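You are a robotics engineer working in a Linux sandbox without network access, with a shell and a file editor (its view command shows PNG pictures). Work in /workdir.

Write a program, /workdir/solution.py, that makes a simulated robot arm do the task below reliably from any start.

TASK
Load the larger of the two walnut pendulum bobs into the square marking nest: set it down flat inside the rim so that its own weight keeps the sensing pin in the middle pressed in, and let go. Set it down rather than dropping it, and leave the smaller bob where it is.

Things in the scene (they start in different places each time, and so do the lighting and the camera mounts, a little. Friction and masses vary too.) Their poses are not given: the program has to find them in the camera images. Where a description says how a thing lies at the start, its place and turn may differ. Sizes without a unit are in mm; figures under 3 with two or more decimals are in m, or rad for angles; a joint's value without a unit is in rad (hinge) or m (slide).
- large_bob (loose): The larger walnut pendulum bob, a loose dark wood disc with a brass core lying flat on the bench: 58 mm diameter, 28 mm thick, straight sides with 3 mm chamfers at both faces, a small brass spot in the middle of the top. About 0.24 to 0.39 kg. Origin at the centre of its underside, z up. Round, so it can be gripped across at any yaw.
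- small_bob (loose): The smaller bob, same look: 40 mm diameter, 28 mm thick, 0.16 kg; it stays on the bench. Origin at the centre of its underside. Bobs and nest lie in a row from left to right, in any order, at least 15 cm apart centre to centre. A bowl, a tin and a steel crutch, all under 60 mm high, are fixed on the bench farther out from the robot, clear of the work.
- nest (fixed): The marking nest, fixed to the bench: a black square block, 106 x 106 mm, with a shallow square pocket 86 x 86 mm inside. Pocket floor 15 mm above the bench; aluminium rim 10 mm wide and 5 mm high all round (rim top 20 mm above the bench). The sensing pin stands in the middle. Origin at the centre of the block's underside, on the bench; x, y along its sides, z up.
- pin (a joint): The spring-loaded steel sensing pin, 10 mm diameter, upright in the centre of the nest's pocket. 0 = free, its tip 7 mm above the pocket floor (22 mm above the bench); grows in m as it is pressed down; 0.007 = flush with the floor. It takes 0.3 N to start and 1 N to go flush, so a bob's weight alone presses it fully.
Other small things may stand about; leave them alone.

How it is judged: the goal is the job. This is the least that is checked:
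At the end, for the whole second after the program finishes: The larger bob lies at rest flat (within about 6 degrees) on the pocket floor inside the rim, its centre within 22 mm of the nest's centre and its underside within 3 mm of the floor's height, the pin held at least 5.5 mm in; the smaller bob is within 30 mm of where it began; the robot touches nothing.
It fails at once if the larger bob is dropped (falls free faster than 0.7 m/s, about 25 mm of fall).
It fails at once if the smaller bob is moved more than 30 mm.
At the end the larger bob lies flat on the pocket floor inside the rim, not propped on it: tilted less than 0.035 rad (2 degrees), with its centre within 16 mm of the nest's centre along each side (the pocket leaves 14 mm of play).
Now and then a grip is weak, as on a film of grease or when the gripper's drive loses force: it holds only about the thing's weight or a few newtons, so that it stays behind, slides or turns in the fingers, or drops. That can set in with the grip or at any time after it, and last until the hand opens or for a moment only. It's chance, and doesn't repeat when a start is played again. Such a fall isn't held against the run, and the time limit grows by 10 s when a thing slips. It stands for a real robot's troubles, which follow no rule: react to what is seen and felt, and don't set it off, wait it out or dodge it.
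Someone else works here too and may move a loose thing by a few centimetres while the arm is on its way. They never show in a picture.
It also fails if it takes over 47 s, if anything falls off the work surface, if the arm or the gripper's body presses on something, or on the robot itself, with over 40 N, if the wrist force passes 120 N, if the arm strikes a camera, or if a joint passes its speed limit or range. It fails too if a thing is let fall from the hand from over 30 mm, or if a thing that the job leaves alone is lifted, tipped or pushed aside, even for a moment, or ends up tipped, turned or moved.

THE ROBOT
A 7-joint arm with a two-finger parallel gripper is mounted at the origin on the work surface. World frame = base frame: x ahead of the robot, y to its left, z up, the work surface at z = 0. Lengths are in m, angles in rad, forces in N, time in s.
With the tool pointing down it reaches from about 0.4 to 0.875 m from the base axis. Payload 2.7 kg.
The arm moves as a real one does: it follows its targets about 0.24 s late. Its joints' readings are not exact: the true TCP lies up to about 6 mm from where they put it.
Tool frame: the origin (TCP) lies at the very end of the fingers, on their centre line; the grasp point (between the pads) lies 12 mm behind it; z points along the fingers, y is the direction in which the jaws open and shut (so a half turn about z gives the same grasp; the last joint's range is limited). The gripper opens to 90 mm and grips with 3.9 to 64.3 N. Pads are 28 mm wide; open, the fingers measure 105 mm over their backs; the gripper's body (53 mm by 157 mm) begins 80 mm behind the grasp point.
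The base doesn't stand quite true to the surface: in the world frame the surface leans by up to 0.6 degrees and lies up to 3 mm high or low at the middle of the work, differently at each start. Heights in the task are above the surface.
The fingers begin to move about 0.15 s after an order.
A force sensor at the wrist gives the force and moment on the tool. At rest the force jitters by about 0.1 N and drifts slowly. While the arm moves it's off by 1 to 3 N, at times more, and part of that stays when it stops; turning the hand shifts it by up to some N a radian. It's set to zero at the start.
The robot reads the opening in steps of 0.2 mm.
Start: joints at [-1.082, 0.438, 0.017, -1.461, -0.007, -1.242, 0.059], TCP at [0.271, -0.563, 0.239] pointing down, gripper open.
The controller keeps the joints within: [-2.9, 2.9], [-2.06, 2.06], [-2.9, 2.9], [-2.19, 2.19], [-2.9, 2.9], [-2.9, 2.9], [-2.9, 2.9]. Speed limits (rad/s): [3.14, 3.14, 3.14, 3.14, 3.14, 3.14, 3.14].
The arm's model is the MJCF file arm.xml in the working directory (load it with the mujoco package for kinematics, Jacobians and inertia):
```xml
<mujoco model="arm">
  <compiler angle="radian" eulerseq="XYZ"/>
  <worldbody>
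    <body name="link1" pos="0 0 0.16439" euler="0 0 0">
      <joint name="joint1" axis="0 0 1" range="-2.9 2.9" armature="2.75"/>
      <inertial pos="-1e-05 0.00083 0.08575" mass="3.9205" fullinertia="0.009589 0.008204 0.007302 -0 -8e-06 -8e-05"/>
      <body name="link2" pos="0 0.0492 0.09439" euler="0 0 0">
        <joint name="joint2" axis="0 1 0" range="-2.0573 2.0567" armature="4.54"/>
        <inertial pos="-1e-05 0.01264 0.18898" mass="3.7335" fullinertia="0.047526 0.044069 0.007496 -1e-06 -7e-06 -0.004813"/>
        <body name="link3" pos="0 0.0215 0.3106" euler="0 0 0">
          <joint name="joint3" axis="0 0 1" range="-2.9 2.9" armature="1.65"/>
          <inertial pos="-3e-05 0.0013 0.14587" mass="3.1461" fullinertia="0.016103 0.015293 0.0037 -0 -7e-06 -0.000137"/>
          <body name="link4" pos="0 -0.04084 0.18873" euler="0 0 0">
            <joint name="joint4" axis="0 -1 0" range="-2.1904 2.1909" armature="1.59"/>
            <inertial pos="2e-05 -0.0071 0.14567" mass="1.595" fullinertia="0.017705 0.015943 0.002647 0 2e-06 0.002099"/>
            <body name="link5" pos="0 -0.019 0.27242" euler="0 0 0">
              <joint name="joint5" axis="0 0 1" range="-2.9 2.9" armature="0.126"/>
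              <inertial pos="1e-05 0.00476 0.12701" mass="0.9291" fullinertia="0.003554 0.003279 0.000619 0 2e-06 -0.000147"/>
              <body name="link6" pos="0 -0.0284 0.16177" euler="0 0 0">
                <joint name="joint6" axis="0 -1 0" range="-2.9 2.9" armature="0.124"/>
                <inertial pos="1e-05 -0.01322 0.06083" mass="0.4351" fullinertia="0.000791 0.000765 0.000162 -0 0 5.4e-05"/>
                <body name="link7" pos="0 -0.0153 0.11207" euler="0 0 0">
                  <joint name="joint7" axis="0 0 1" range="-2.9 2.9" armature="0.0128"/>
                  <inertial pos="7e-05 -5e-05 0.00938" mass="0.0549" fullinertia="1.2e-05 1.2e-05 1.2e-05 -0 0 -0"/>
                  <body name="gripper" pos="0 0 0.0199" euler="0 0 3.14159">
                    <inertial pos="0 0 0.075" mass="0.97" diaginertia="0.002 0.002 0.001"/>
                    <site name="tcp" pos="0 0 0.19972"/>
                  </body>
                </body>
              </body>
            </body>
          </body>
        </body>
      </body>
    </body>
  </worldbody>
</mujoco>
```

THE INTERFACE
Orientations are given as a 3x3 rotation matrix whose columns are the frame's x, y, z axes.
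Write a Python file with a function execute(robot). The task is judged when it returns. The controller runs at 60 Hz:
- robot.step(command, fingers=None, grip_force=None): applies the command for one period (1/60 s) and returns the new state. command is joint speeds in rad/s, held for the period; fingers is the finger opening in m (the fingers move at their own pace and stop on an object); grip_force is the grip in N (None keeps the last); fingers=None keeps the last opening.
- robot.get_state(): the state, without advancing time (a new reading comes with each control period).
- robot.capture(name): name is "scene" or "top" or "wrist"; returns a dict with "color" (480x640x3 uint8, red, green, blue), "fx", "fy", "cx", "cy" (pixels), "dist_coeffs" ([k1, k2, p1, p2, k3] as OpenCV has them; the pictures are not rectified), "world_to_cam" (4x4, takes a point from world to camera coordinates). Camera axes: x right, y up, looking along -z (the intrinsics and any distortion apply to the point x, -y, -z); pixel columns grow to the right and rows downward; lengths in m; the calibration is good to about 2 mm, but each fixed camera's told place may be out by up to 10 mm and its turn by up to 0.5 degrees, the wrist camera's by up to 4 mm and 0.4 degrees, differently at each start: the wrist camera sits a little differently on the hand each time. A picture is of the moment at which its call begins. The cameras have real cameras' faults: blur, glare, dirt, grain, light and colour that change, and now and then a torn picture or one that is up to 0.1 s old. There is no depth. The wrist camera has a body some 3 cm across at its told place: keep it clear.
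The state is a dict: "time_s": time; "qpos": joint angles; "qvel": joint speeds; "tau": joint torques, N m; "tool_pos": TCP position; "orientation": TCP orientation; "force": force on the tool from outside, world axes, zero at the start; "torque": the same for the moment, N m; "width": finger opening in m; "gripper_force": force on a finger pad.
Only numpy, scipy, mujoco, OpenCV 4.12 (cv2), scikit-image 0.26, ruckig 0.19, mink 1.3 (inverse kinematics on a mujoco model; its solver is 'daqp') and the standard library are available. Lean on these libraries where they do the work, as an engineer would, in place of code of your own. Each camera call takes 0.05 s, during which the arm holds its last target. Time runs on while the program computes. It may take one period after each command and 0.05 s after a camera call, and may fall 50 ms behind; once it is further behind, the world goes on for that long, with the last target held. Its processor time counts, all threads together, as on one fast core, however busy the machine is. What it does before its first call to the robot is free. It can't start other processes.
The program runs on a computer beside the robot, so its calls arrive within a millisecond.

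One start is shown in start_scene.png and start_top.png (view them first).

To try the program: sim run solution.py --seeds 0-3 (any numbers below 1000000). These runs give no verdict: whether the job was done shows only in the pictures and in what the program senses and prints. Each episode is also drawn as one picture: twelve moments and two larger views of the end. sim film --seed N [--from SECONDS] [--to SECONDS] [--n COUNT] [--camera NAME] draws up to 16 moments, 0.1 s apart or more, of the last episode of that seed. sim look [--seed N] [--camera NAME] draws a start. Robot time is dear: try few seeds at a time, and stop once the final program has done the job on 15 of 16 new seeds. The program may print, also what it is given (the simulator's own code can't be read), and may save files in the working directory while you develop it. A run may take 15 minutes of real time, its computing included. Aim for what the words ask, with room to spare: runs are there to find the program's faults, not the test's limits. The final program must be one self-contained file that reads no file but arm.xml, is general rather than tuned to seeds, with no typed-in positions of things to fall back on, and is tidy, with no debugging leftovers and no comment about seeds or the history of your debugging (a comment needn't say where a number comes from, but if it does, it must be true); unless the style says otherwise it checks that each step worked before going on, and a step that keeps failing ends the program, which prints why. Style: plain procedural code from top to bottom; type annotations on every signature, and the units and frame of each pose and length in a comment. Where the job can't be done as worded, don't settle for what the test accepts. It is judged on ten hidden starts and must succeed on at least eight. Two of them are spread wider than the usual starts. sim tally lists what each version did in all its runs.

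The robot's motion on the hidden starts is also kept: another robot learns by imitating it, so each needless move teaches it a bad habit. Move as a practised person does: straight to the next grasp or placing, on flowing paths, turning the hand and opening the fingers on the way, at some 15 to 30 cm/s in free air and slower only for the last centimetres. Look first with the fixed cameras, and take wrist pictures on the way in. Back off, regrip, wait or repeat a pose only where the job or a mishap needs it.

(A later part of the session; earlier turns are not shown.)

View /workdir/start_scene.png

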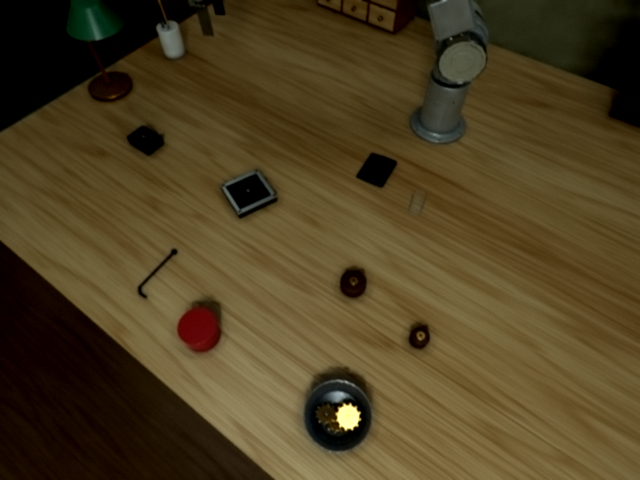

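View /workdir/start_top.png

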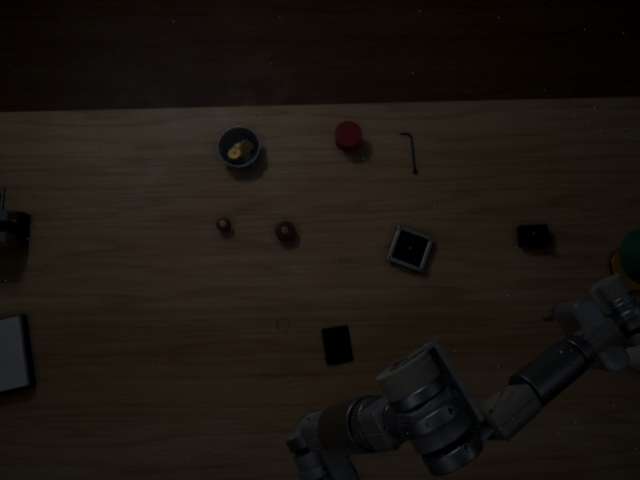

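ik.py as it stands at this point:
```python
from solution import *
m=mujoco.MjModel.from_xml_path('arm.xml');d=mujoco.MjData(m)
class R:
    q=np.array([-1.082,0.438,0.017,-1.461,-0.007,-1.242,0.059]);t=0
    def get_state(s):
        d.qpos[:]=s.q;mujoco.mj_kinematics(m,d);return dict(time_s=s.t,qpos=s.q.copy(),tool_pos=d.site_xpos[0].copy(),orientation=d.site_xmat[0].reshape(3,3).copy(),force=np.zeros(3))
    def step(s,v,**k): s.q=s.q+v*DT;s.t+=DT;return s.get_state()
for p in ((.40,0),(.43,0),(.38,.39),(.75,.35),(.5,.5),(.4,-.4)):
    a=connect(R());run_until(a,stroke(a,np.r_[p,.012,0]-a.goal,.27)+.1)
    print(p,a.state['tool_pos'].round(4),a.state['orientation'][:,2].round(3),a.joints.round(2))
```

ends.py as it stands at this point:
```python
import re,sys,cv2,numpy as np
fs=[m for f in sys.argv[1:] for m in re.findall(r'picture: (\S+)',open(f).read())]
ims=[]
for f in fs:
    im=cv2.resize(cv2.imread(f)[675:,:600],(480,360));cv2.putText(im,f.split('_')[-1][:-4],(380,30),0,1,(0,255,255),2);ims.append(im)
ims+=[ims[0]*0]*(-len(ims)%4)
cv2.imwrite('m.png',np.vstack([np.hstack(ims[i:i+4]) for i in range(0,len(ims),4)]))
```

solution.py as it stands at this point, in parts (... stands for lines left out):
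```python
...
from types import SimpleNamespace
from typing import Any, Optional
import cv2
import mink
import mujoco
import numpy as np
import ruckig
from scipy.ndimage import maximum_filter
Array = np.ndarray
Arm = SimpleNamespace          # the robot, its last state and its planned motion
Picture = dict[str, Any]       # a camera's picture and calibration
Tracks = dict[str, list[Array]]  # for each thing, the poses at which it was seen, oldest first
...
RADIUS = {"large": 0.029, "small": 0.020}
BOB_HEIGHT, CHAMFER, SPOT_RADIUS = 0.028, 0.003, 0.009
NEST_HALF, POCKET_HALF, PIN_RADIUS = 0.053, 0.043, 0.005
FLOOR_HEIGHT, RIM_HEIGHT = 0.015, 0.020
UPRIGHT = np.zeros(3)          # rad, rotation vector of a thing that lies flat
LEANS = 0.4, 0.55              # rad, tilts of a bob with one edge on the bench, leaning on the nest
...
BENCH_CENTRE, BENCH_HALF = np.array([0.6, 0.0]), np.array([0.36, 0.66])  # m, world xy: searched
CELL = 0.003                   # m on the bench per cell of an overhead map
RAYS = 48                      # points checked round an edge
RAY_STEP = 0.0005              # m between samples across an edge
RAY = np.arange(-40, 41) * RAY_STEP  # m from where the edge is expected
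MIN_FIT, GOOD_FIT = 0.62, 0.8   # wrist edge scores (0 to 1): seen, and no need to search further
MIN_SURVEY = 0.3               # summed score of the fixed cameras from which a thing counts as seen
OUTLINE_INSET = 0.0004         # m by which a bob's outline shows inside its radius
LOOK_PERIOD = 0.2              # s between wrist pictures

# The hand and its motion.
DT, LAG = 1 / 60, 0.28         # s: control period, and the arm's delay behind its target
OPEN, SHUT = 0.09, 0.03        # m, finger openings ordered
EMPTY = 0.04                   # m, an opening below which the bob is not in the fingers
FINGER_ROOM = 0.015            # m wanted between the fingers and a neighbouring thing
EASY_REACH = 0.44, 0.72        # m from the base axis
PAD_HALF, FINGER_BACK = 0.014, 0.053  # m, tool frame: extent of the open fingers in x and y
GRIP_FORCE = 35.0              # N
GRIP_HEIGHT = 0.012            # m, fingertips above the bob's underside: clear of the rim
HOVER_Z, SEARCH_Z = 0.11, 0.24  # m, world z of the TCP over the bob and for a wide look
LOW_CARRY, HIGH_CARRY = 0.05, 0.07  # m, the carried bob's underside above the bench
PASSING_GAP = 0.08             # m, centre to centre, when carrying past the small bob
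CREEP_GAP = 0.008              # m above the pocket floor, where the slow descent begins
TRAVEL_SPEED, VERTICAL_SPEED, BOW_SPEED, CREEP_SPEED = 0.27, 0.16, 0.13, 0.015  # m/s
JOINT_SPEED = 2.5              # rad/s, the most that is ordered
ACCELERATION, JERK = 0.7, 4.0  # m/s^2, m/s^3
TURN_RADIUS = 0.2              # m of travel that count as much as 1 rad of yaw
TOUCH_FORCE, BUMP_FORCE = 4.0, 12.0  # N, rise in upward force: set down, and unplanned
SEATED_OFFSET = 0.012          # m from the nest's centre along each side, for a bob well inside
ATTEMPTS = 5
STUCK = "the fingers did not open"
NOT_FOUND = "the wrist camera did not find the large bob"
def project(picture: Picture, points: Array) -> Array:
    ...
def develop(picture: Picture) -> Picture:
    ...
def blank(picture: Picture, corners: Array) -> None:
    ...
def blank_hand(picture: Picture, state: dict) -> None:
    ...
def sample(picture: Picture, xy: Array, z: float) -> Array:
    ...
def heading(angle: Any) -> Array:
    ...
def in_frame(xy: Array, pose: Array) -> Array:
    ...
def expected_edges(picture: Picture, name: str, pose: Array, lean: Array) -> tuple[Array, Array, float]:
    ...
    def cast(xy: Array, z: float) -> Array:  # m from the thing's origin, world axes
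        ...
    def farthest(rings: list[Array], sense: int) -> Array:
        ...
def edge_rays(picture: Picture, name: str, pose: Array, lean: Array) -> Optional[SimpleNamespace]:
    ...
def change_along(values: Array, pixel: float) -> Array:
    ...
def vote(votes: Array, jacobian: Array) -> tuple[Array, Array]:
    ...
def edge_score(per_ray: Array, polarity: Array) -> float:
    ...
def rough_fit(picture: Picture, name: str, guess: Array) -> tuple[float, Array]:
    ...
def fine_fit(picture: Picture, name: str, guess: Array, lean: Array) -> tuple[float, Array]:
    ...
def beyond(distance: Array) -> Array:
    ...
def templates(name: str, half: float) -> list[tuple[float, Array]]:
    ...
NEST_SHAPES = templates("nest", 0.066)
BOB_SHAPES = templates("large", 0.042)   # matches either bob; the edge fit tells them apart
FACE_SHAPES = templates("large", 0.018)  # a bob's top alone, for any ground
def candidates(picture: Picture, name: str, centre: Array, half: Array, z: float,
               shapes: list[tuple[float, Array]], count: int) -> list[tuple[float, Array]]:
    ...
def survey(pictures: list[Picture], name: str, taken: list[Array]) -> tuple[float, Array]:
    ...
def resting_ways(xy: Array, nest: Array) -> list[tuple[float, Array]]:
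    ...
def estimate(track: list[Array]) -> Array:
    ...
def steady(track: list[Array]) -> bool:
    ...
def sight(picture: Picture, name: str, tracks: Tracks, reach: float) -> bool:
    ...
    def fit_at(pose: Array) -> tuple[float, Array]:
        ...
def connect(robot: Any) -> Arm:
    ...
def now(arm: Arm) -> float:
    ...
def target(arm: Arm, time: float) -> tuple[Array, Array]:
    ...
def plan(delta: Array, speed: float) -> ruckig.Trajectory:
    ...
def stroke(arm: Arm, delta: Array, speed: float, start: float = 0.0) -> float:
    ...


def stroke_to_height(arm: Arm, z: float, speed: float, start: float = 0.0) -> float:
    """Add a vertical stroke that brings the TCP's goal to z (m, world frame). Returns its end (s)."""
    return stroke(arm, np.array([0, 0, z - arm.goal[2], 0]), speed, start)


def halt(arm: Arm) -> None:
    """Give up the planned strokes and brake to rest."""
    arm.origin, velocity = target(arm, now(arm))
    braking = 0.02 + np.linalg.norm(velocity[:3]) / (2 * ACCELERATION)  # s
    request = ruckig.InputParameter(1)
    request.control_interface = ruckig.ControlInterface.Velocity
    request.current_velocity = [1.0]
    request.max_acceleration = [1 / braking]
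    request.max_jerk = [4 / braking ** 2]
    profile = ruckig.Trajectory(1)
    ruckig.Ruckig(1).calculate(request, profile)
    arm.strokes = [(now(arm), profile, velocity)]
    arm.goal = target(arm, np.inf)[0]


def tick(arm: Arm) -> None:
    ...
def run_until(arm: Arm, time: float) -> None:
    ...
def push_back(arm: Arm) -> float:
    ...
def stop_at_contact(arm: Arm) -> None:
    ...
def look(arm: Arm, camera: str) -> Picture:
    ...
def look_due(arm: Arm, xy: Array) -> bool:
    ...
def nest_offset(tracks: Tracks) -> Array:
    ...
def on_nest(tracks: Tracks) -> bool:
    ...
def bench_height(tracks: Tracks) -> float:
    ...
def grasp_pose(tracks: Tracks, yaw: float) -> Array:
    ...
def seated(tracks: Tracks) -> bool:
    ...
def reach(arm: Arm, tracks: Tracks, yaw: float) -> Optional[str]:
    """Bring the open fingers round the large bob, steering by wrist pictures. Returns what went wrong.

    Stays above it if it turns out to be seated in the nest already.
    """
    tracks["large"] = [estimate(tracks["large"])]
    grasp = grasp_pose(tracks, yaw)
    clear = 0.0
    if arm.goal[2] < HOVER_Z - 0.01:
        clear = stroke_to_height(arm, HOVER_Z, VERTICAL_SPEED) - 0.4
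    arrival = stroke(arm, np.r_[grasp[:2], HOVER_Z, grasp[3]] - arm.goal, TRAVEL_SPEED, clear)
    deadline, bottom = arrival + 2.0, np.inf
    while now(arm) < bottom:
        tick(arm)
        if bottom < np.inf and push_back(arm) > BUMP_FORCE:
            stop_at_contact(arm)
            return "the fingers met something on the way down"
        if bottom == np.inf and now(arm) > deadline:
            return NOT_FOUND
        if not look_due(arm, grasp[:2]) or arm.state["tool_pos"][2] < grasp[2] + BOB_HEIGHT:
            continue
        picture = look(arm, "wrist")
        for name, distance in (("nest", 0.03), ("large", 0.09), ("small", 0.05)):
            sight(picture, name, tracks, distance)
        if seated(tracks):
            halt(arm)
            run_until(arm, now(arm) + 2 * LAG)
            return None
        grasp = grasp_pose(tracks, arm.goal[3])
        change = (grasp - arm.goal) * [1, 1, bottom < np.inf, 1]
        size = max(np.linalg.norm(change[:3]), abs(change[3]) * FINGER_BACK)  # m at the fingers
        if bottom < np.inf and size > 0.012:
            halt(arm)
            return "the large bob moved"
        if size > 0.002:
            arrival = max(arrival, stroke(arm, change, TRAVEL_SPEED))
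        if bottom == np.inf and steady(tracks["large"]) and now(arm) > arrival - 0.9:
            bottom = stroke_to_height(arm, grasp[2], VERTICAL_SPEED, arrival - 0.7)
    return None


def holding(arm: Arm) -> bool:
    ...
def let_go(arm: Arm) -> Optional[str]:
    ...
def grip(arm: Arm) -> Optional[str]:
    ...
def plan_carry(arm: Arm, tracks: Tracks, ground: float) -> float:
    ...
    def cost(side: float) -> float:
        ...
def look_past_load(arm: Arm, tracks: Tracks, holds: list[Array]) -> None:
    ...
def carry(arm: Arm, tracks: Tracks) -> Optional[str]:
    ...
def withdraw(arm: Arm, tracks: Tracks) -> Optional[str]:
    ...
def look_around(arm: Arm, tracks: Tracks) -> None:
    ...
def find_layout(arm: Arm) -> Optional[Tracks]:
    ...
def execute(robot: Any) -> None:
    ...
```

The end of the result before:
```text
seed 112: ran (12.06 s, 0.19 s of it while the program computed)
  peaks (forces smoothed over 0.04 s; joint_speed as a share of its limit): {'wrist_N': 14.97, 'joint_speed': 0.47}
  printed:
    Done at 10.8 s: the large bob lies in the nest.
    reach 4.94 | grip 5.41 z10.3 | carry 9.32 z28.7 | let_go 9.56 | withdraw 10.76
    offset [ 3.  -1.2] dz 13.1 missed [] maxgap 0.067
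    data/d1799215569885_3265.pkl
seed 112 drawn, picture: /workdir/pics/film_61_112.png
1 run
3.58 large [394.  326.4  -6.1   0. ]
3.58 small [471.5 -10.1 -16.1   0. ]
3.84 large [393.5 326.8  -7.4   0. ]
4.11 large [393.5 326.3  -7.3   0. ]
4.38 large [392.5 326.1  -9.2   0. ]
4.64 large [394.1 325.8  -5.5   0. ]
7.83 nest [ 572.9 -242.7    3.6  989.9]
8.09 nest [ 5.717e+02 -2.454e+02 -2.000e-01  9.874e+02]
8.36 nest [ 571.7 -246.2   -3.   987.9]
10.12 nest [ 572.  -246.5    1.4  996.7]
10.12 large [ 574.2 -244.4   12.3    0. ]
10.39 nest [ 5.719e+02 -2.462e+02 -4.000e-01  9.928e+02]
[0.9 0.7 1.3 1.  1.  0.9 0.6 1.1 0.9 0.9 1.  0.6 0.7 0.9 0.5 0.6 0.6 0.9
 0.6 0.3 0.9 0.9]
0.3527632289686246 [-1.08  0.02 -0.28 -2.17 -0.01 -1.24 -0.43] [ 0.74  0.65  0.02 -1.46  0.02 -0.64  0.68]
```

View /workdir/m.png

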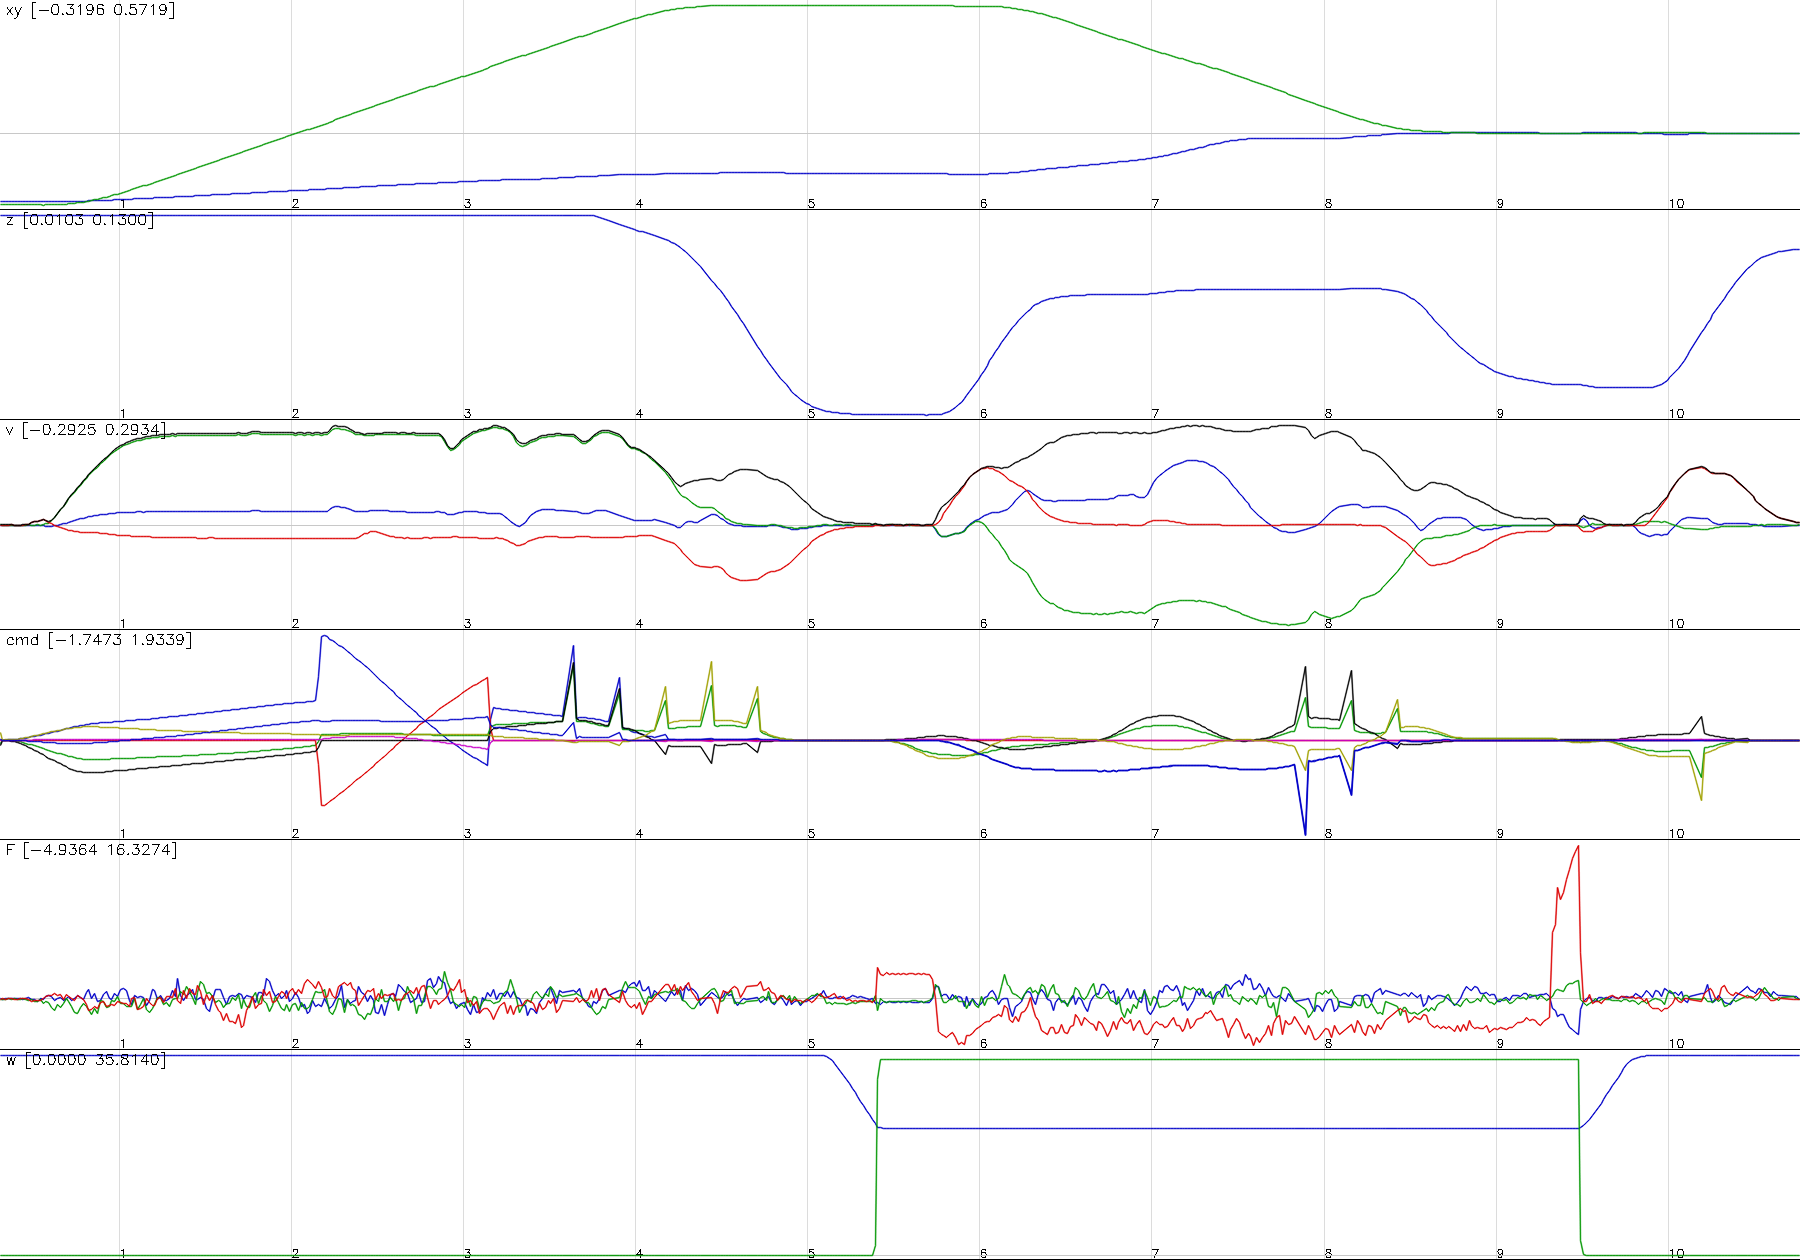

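```bash
cd /workdir; python - <<'E'
s=open('solution.py').read()
def rep(a,b):
    global s
    assert s.count(a)==1,(s.count(a),a)
    s=s.replace(a,b)
rep('''def halt(arm''','''def travel(arm: Arm, pose: Array, start: float) -> float:
    """Add a move to a pose, curved outward if the straight way is too near the base. Returns its end (s)."""
    start, origin, delta = max(start, now(arm)), arm.goal[:2], pose - arm.goal
    end = stroke(arm, delta, TRAVEL_SPEED, start)
    share = -origin @ delta[:2] / (delta[:2] @ delta[:2] + 1e-9)  # of the way, where it is nearest
    nearest, passing = origin + share * delta[:2], start + share * (end - start)  # m, world xy; s
    depth = INNER_REACH - np.linalg.norm(nearest)  # m
    if depth > 0 and start + 0.6 < passing < end - 0.6:
        bow = np.r_[nearest / np.linalg.norm(nearest), 0, 0] * depth
        stroke(arm, bow, depth / (passing - start - 0.3), start)
        stroke(arm, -bow, depth / (end - passing - 0.3), passing)
    return end


def halt(arm''')
rep("arrival = stroke(arm, np.r_[grasp[:2], HOVER_Z, grasp[3]] - arm.goal, TRAVEL_SPEED, clear)","arrival = travel(arm, np.r_[grasp[:2], HOVER_Z, grasp[3]], clear)")
rep("EASY_REACH = 0.44, 0.72        # m from the base axis\n","EASY_REACH = 0.44, 0.72        # m from the base axis, at carrying height\nINNER_REACH = 0.41             # m from the base axis: any nearer, the elbow is close to its limit\n")
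open('solution.py','w').write(s)
E
sed -i '/^for p in/,$d' ik.py; cat >> ik.py <<'E'
for p in ((.394,.326),(.33,.45),(.47,.34),(.42,.1),(.42,0),(.4,-.3),(.7,.3)):
    a=connect(R());e=travel(a,np.r_[p,.11,0],0);Q=[]
    while now(a)<e+.05: tick(a);Q.append(a.joints.copy())
    Q=np.array(Q);print(p,a.state['tool_pos'].round(4),'q4',Q[:,3].min().round(2),'v',(np.abs(np.diff(Q,axis=0)).max()*60).round(2))
E
python ik.py; awk 'length>110' solution.py
```

```text
(0.394, 0.326) [0.394 0.326 0.11 ] q4 -2.11 v 0.66
(0.33, 0.45) [0.33 0.45 0.11] q4 -2.11 v 0.68
(0.47, 0.34) [0.47 0.34 0.11] q4 -2.09 v 0.65
(0.42, 0.1) [0.42 0.1  0.11] q4 -2.12 v 0.65
(0.42, 0) [0.42 0.   0.11] q4 -2.14 v 0.65
(0.4, -0.3) [ 0.4  -0.3   0.11] q4 -1.94 v 0.58
(0.7, 0.3) [0.7  0.3  0.11] q4 -1.88 v 0.62
```

```bash
cd /workdir; sim run solution.py --seeds 112 | tee r0.txt| grep -v -e drawn -e printed:; sim run solution.py --seeds 200-207 | tee r1.txt | grep -v -e drawn -e printed:; sim run solution.py --seeds 208-215 | tee r2.txt | grep -v -e drawn -e printed:; python ends.py r1.txt r2.txt
```

View /workdir/m.png

```text
seed 112: ran (12.03 s, 0.18 s of it while the program computed)
  peaks (forces smoothed over 0.04 s; joint_speed as a share of its limit): {'wrist_N': 15.58, 'joint_speed': 0.21}
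    Done at 10.7 s: the large bob lies in the nest.
1 run
seed 200: ran (11.67 s, 0.2 s of it while the program computed)
  peaks (forces smoothed over 0.04 s; joint_speed as a share of its limit): {'wrist_N': 11.05, 'joint_speed': 0.21}
    Done at 10.4 s: the large bob lies in the nest.
seed 201: ran (10.91 s, 0.21 s of it while the program computed)
  peaks (forces smoothed over 0.04 s; joint_speed as a share of its limit): {'wrist_N': 16.52, 'joint_speed': 0.21}
    Done at 9.6 s: the large bob lies in the nest.
seed 202: ran (10.47 s, 0.2 s of it while the program computed)
  peaks (forces smoothed over 0.04 s; joint_speed as a share of its limit): {'wrist_N': 13.51, 'joint_speed': 0.18}
    Done at 9.2 s: the large bob lies in the nest.
seed 203: ran (11.47 s, 0.2 s of it while the program computed)
  peaks (forces smoothed over 0.04 s; joint_speed as a share of its limit): {'wrist_N': 18.16, 'joint_speed': 0.18}; upsets: ['large_bob was moved 23 mm at 3.7 s']
    Done at 10.2 s: the large bob lies in the nest.
seed 204: ran (9.56 s, 0.19 s of it while the program computed)
  peaks (forces smoothed over 0.04 s; joint_speed as a share of its limit): {'wrist_N': 27.22, 'joint_speed': 0.17}
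    Done at 8.3 s: the large bob lies in the nest.
seed 205: ran (11.77 s, 0.2 s of it while the program computed)
  peaks (forces smoothed over 0.04 s; joint_speed as a share of its limit): {'wrist_N': 11.44, 'joint_speed': 0.14}; upsets: ['large_bob was moved 21 mm at 1.6 s']
    Done at 10.5 s: the large bob lies in the nest.
seed 206: ran (10.2 s, 0.2 s of it while the program computed)
  peaks (forces smoothed over 0.04 s; joint_speed as a share of its limit): {'wrist_N': 21.58, 'joint_speed': 0.19}; upsets: ['large_bob was moved 22 mm at 2.4 s']
    Done at 8.9 s: the large bob lies in the nest.
seed 207: ran (10.52 s, 0.21 s of it while the program computed)
  peaks (forces smoothed over 0.04 s; joint_speed as a share of its limit): {'wrist_N': 13.24, 'joint_speed': 0.15}; upsets: ['large_bob was moved 16 mm at 2.2 s']
    Done at 9.2 s: the large bob lies in the nest.
8 run
seed 208: ran (14.16 s, 0.23 s of it while the program computed)
  peaks (forces smoothed over 0.04 s; joint_speed as a share of its limit): {'wrist_N': 19.83, 'joint_speed': 0.18}
    At 6.0 s the large bob slipped from the fingers.
    Done at 12.9 s: the large bob lies in the nest.
seed 209: ran (10.15 s, 0.2 s of it while the program computed)
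  peaks (forces smoothed over 0.04 s; joint_speed as a share of its limit): {'wrist_N': 20.06, 'joint_speed': 0.17}
    Done at 8.8 s: the large bob lies in the nest.
seed 210: ran (9.92 s, 0.2 s of it while the program computed)
  peaks (forces smoothed over 0.04 s; joint_speed as a share of its limit): {'wrist_N': 18.73, 'joint_speed': 0.17}; upsets: ['large_bob was moved 23 mm at 1.7 s']
    Done at 8.6 s: the large bob lies in the nest.
seed 211: ran (16.23 s, 0.22 s of it while the program computed)
  peaks (forces smoothed over 0.04 s; joint_speed as a share of its limit): {'wrist_N': 11.94, 'joint_speed': 0.2}; upsets: ['large_bob was moved 22 mm at 4.0 s']
    At 6.6 s the large bob slipped from the fingers.
    Done at 14.9 s: the large bob lies in the nest.
seed 212: ran (10.87 s, 0.19 s of it while the program computed)
  peaks (forces smoothed over 0.04 s; joint_speed as a share of its limit): {'wrist_N': 22.87, 'joint_speed': 0.21}
    Done at 9.6 s: the large bob lies in the nest.
seed 213: ran (10.12 s, 0.18 s of it while the program computed)
  peaks (forces smoothed over 0.04 s; joint_speed as a share of its limit): {'wrist_N': 17.0, 'joint_speed': 0.17}
    Done at 8.8 s: the large bob lies in the nest.
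seed 214: ran (10.78 s, 0.2 s of it while the program computed)
  peaks (forces smoothed over 0.04 s; joint_speed as a share of its limit): {'wrist_N': 13.91, 'joint_speed': 0.17}; upsets: ['large_bob was moved 24 mm at 3.0 s']
    Done at 9.5 s: the large bob lies in the nest.
seed 215: ran (11.5 s, 0.2 s of it while the program computed)
  peaks (forces smoothed over 0.04 s; joint_speed as a share of its limit): {'wrist_N': 14.37, 'joint_speed': 0.19}; upsets: ['large_bob was moved 25 mm at 2.9 s']
    Done at 10.2 s: the large bob lies in the nest.
8 run
```

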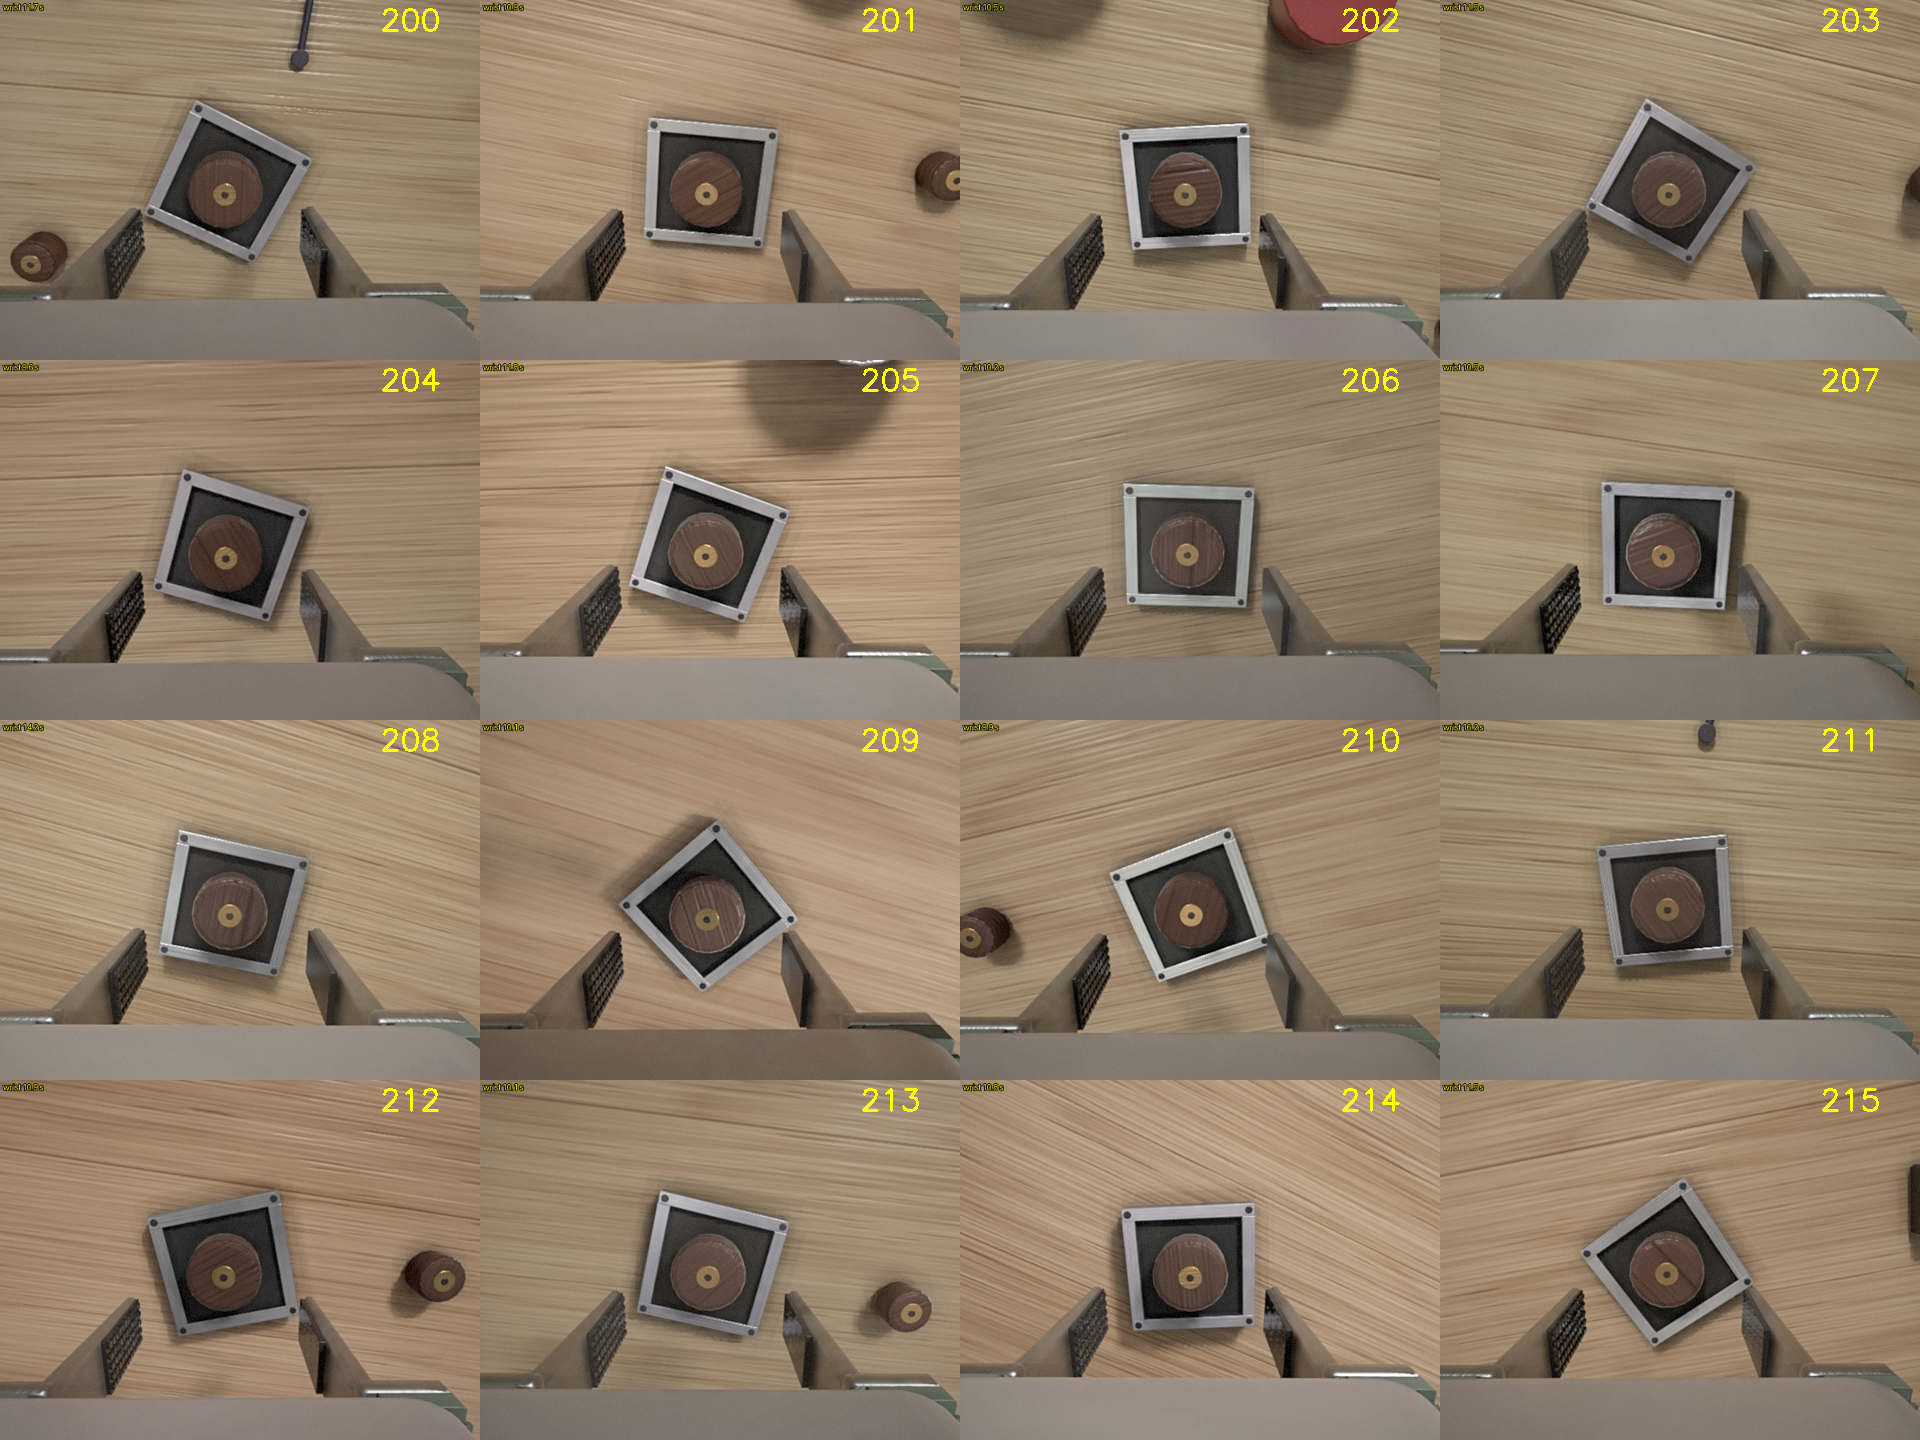

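```bash
cd /workdir; python - <<'E'
import re,cv2,numpy as np
fs=re.findall(r'picture: (\S+)',open('r1.txt').read()+open('r2.txt').read());ims=[]
for f in fs:
    I=cv2.imread(f);a,b=[cv2.cvtColor(x,cv2.COLOR_BGR2GRAY) for x in(I[:225,:300],I[450:675,900:1200])]
    im=cv2.resize(np.dstack([b,b,a]),(480,360));im=cv2.convertScaleAbs(im,alpha=1.5);cv2.putText(im,f.split('_')[-1][:-4],(400,350),0,.9,(0,255,255),2);ims.append(im)
cv2.imwrite('pics/first_last.png',np.vstack([np.hstack(ims[i:i+4]) for i in range(0,16,4)]))
E
mkdir -p scratch; for f in *.py *.txt m*.png pr data; do [ "$f" = solution.py ] || mv $f scratch/; done; ls; sim tally | tail -15
```

View /workdir/pics/first_last.png

```text
arm.xml
pics
scratch
solution.py
start_scene.png
start_top.png
version 1, grab.py: 2 runs, on seeds 0-1; peak wrist force 0 N, highest fall 0 mm, largest shift of a thing to be left alone 0 mm
version 2, grab.py: 18 runs, on seeds 2-19; peak wrist force 0 N, highest fall 0 mm, largest shift of a thing to be left alone 0 mm
version 3, proto.py: 3 runs, on seeds 0-2; peak wrist force 19 N, highest fall 0 mm, largest shift of a thing to be left alone 0 mm
version 4, dev.py: 16 runs, on seeds 1-4,9-18,102,112; peak wrist force 20 N, highest fall 0 mm, largest shift of a thing to be left alone 0 mm
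version 5, inj_a.py: 1 runs, on seeds 20; peak wrist force 9 N, highest fall 0 mm, largest shift of a thing to be left alone 0 mm
version 6, inj_b.py: 1 runs, on seeds 21; peak wrist force 15 N, highest fall 0 mm, largest shift of a thing to be left alone 0 mm
version 7, inj_c.py: 3 runs, on seeds 22-23; peak wrist force 10 N, highest fall 3 mm, largest shift of a thing to be left alone 0 mm
version 8, inj_d.py: 1 runs, on seeds 15; peak wrist force 17 N, highest fall 24 mm, largest shift of a thing to be left alone 0 mm
version 9, solution.py: 16 runs, on seeds 100-115; peak wrist force 28 N, highest fall 0 mm, largest shift of a thing to be left alone 0 mm
version 10, solution.py as it stands: 17 runs, on seeds 112,200-215; peak wrist force 27 N, highest fall 0 mm, largest shift of a thing to be left alone 0 mm
```

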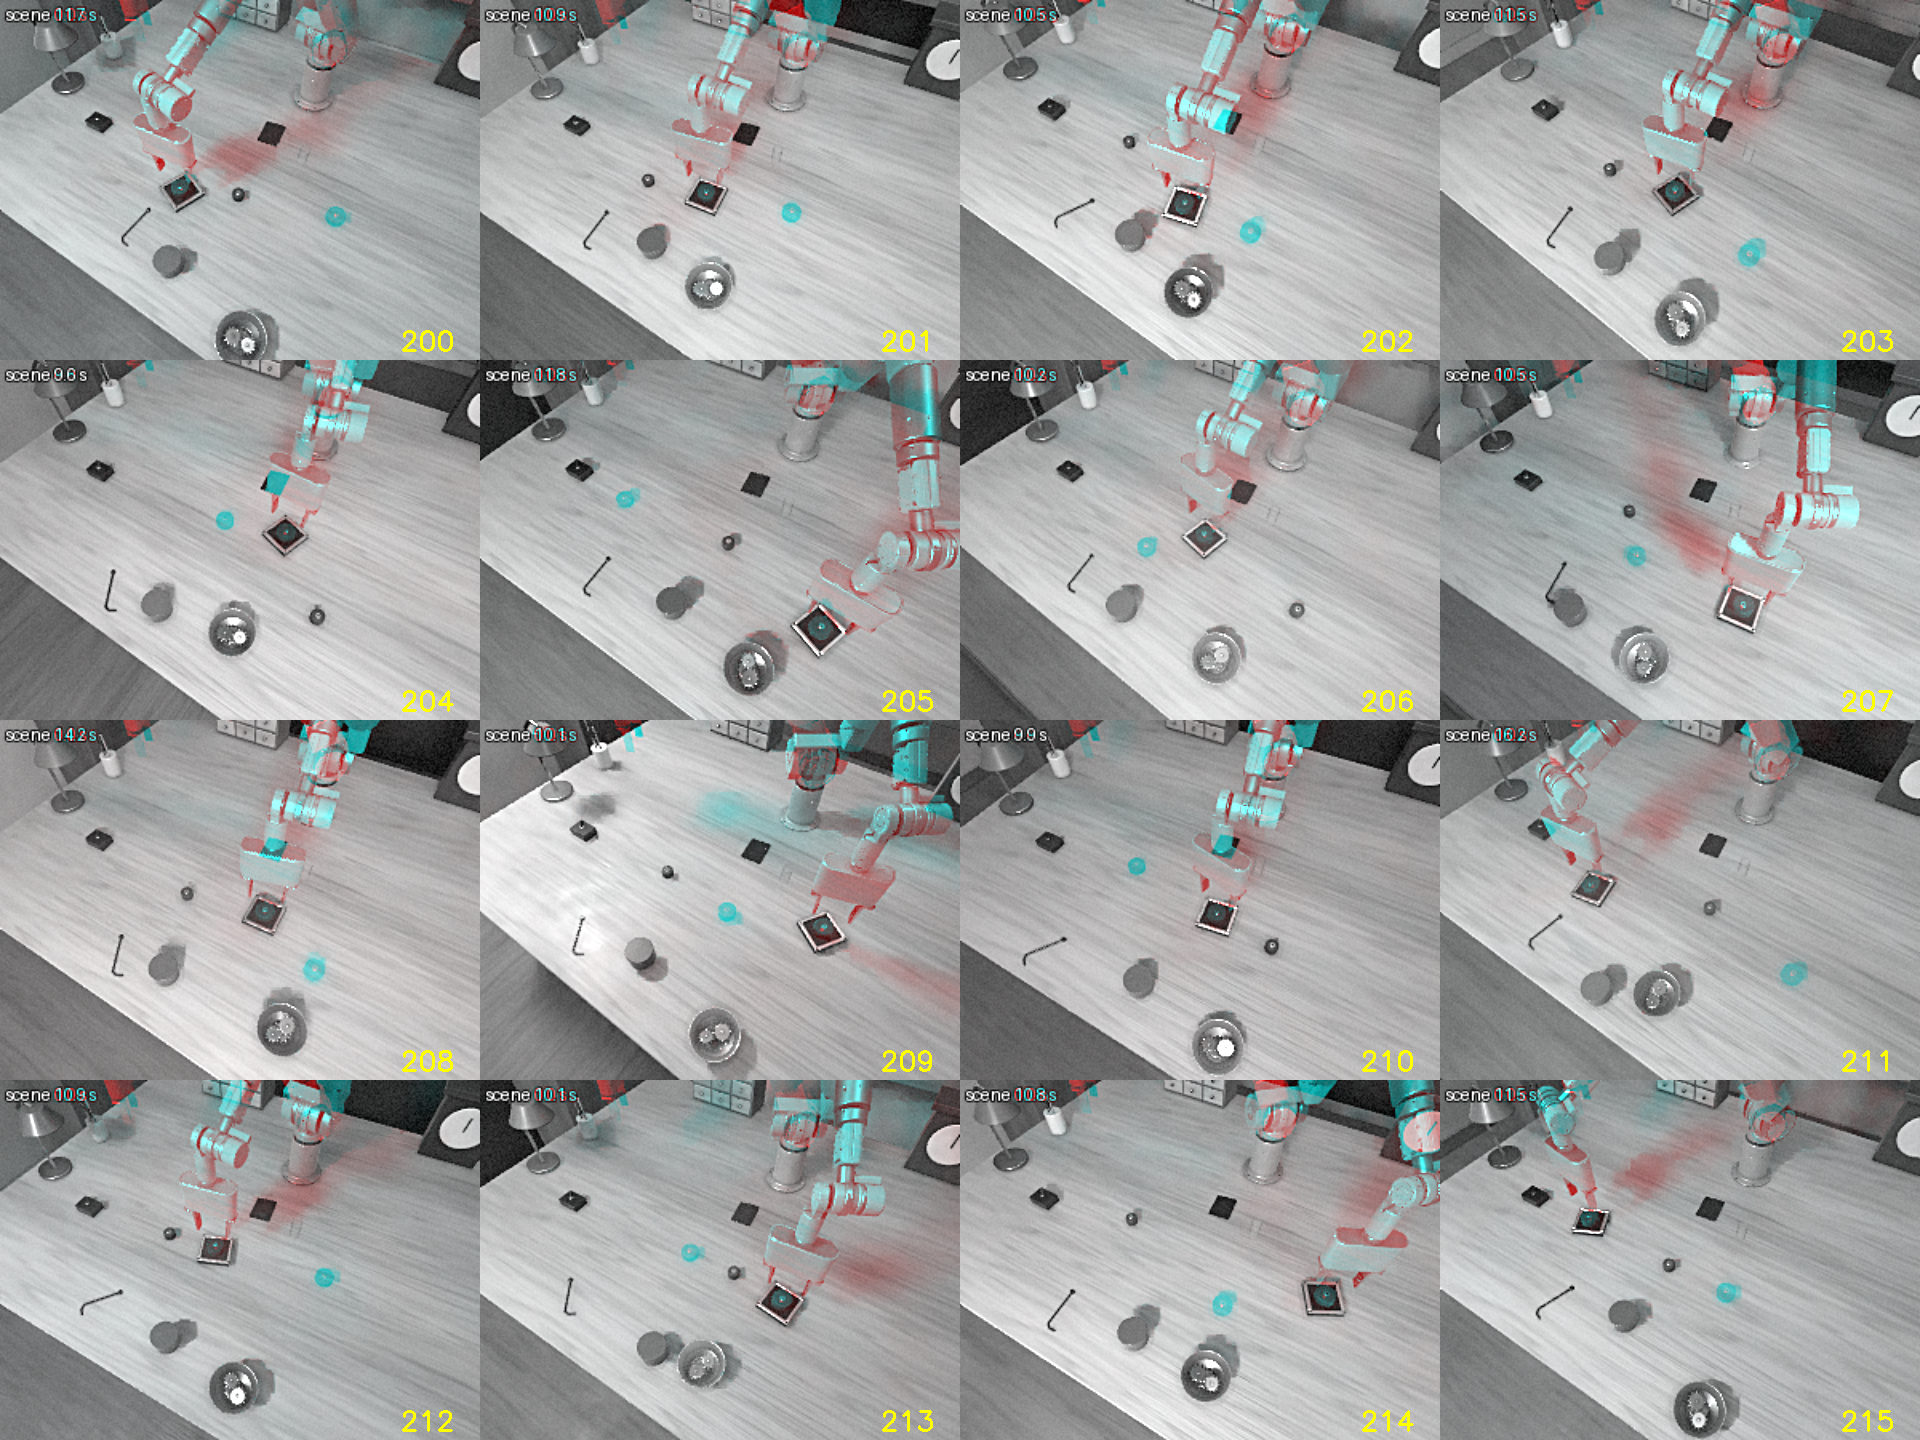

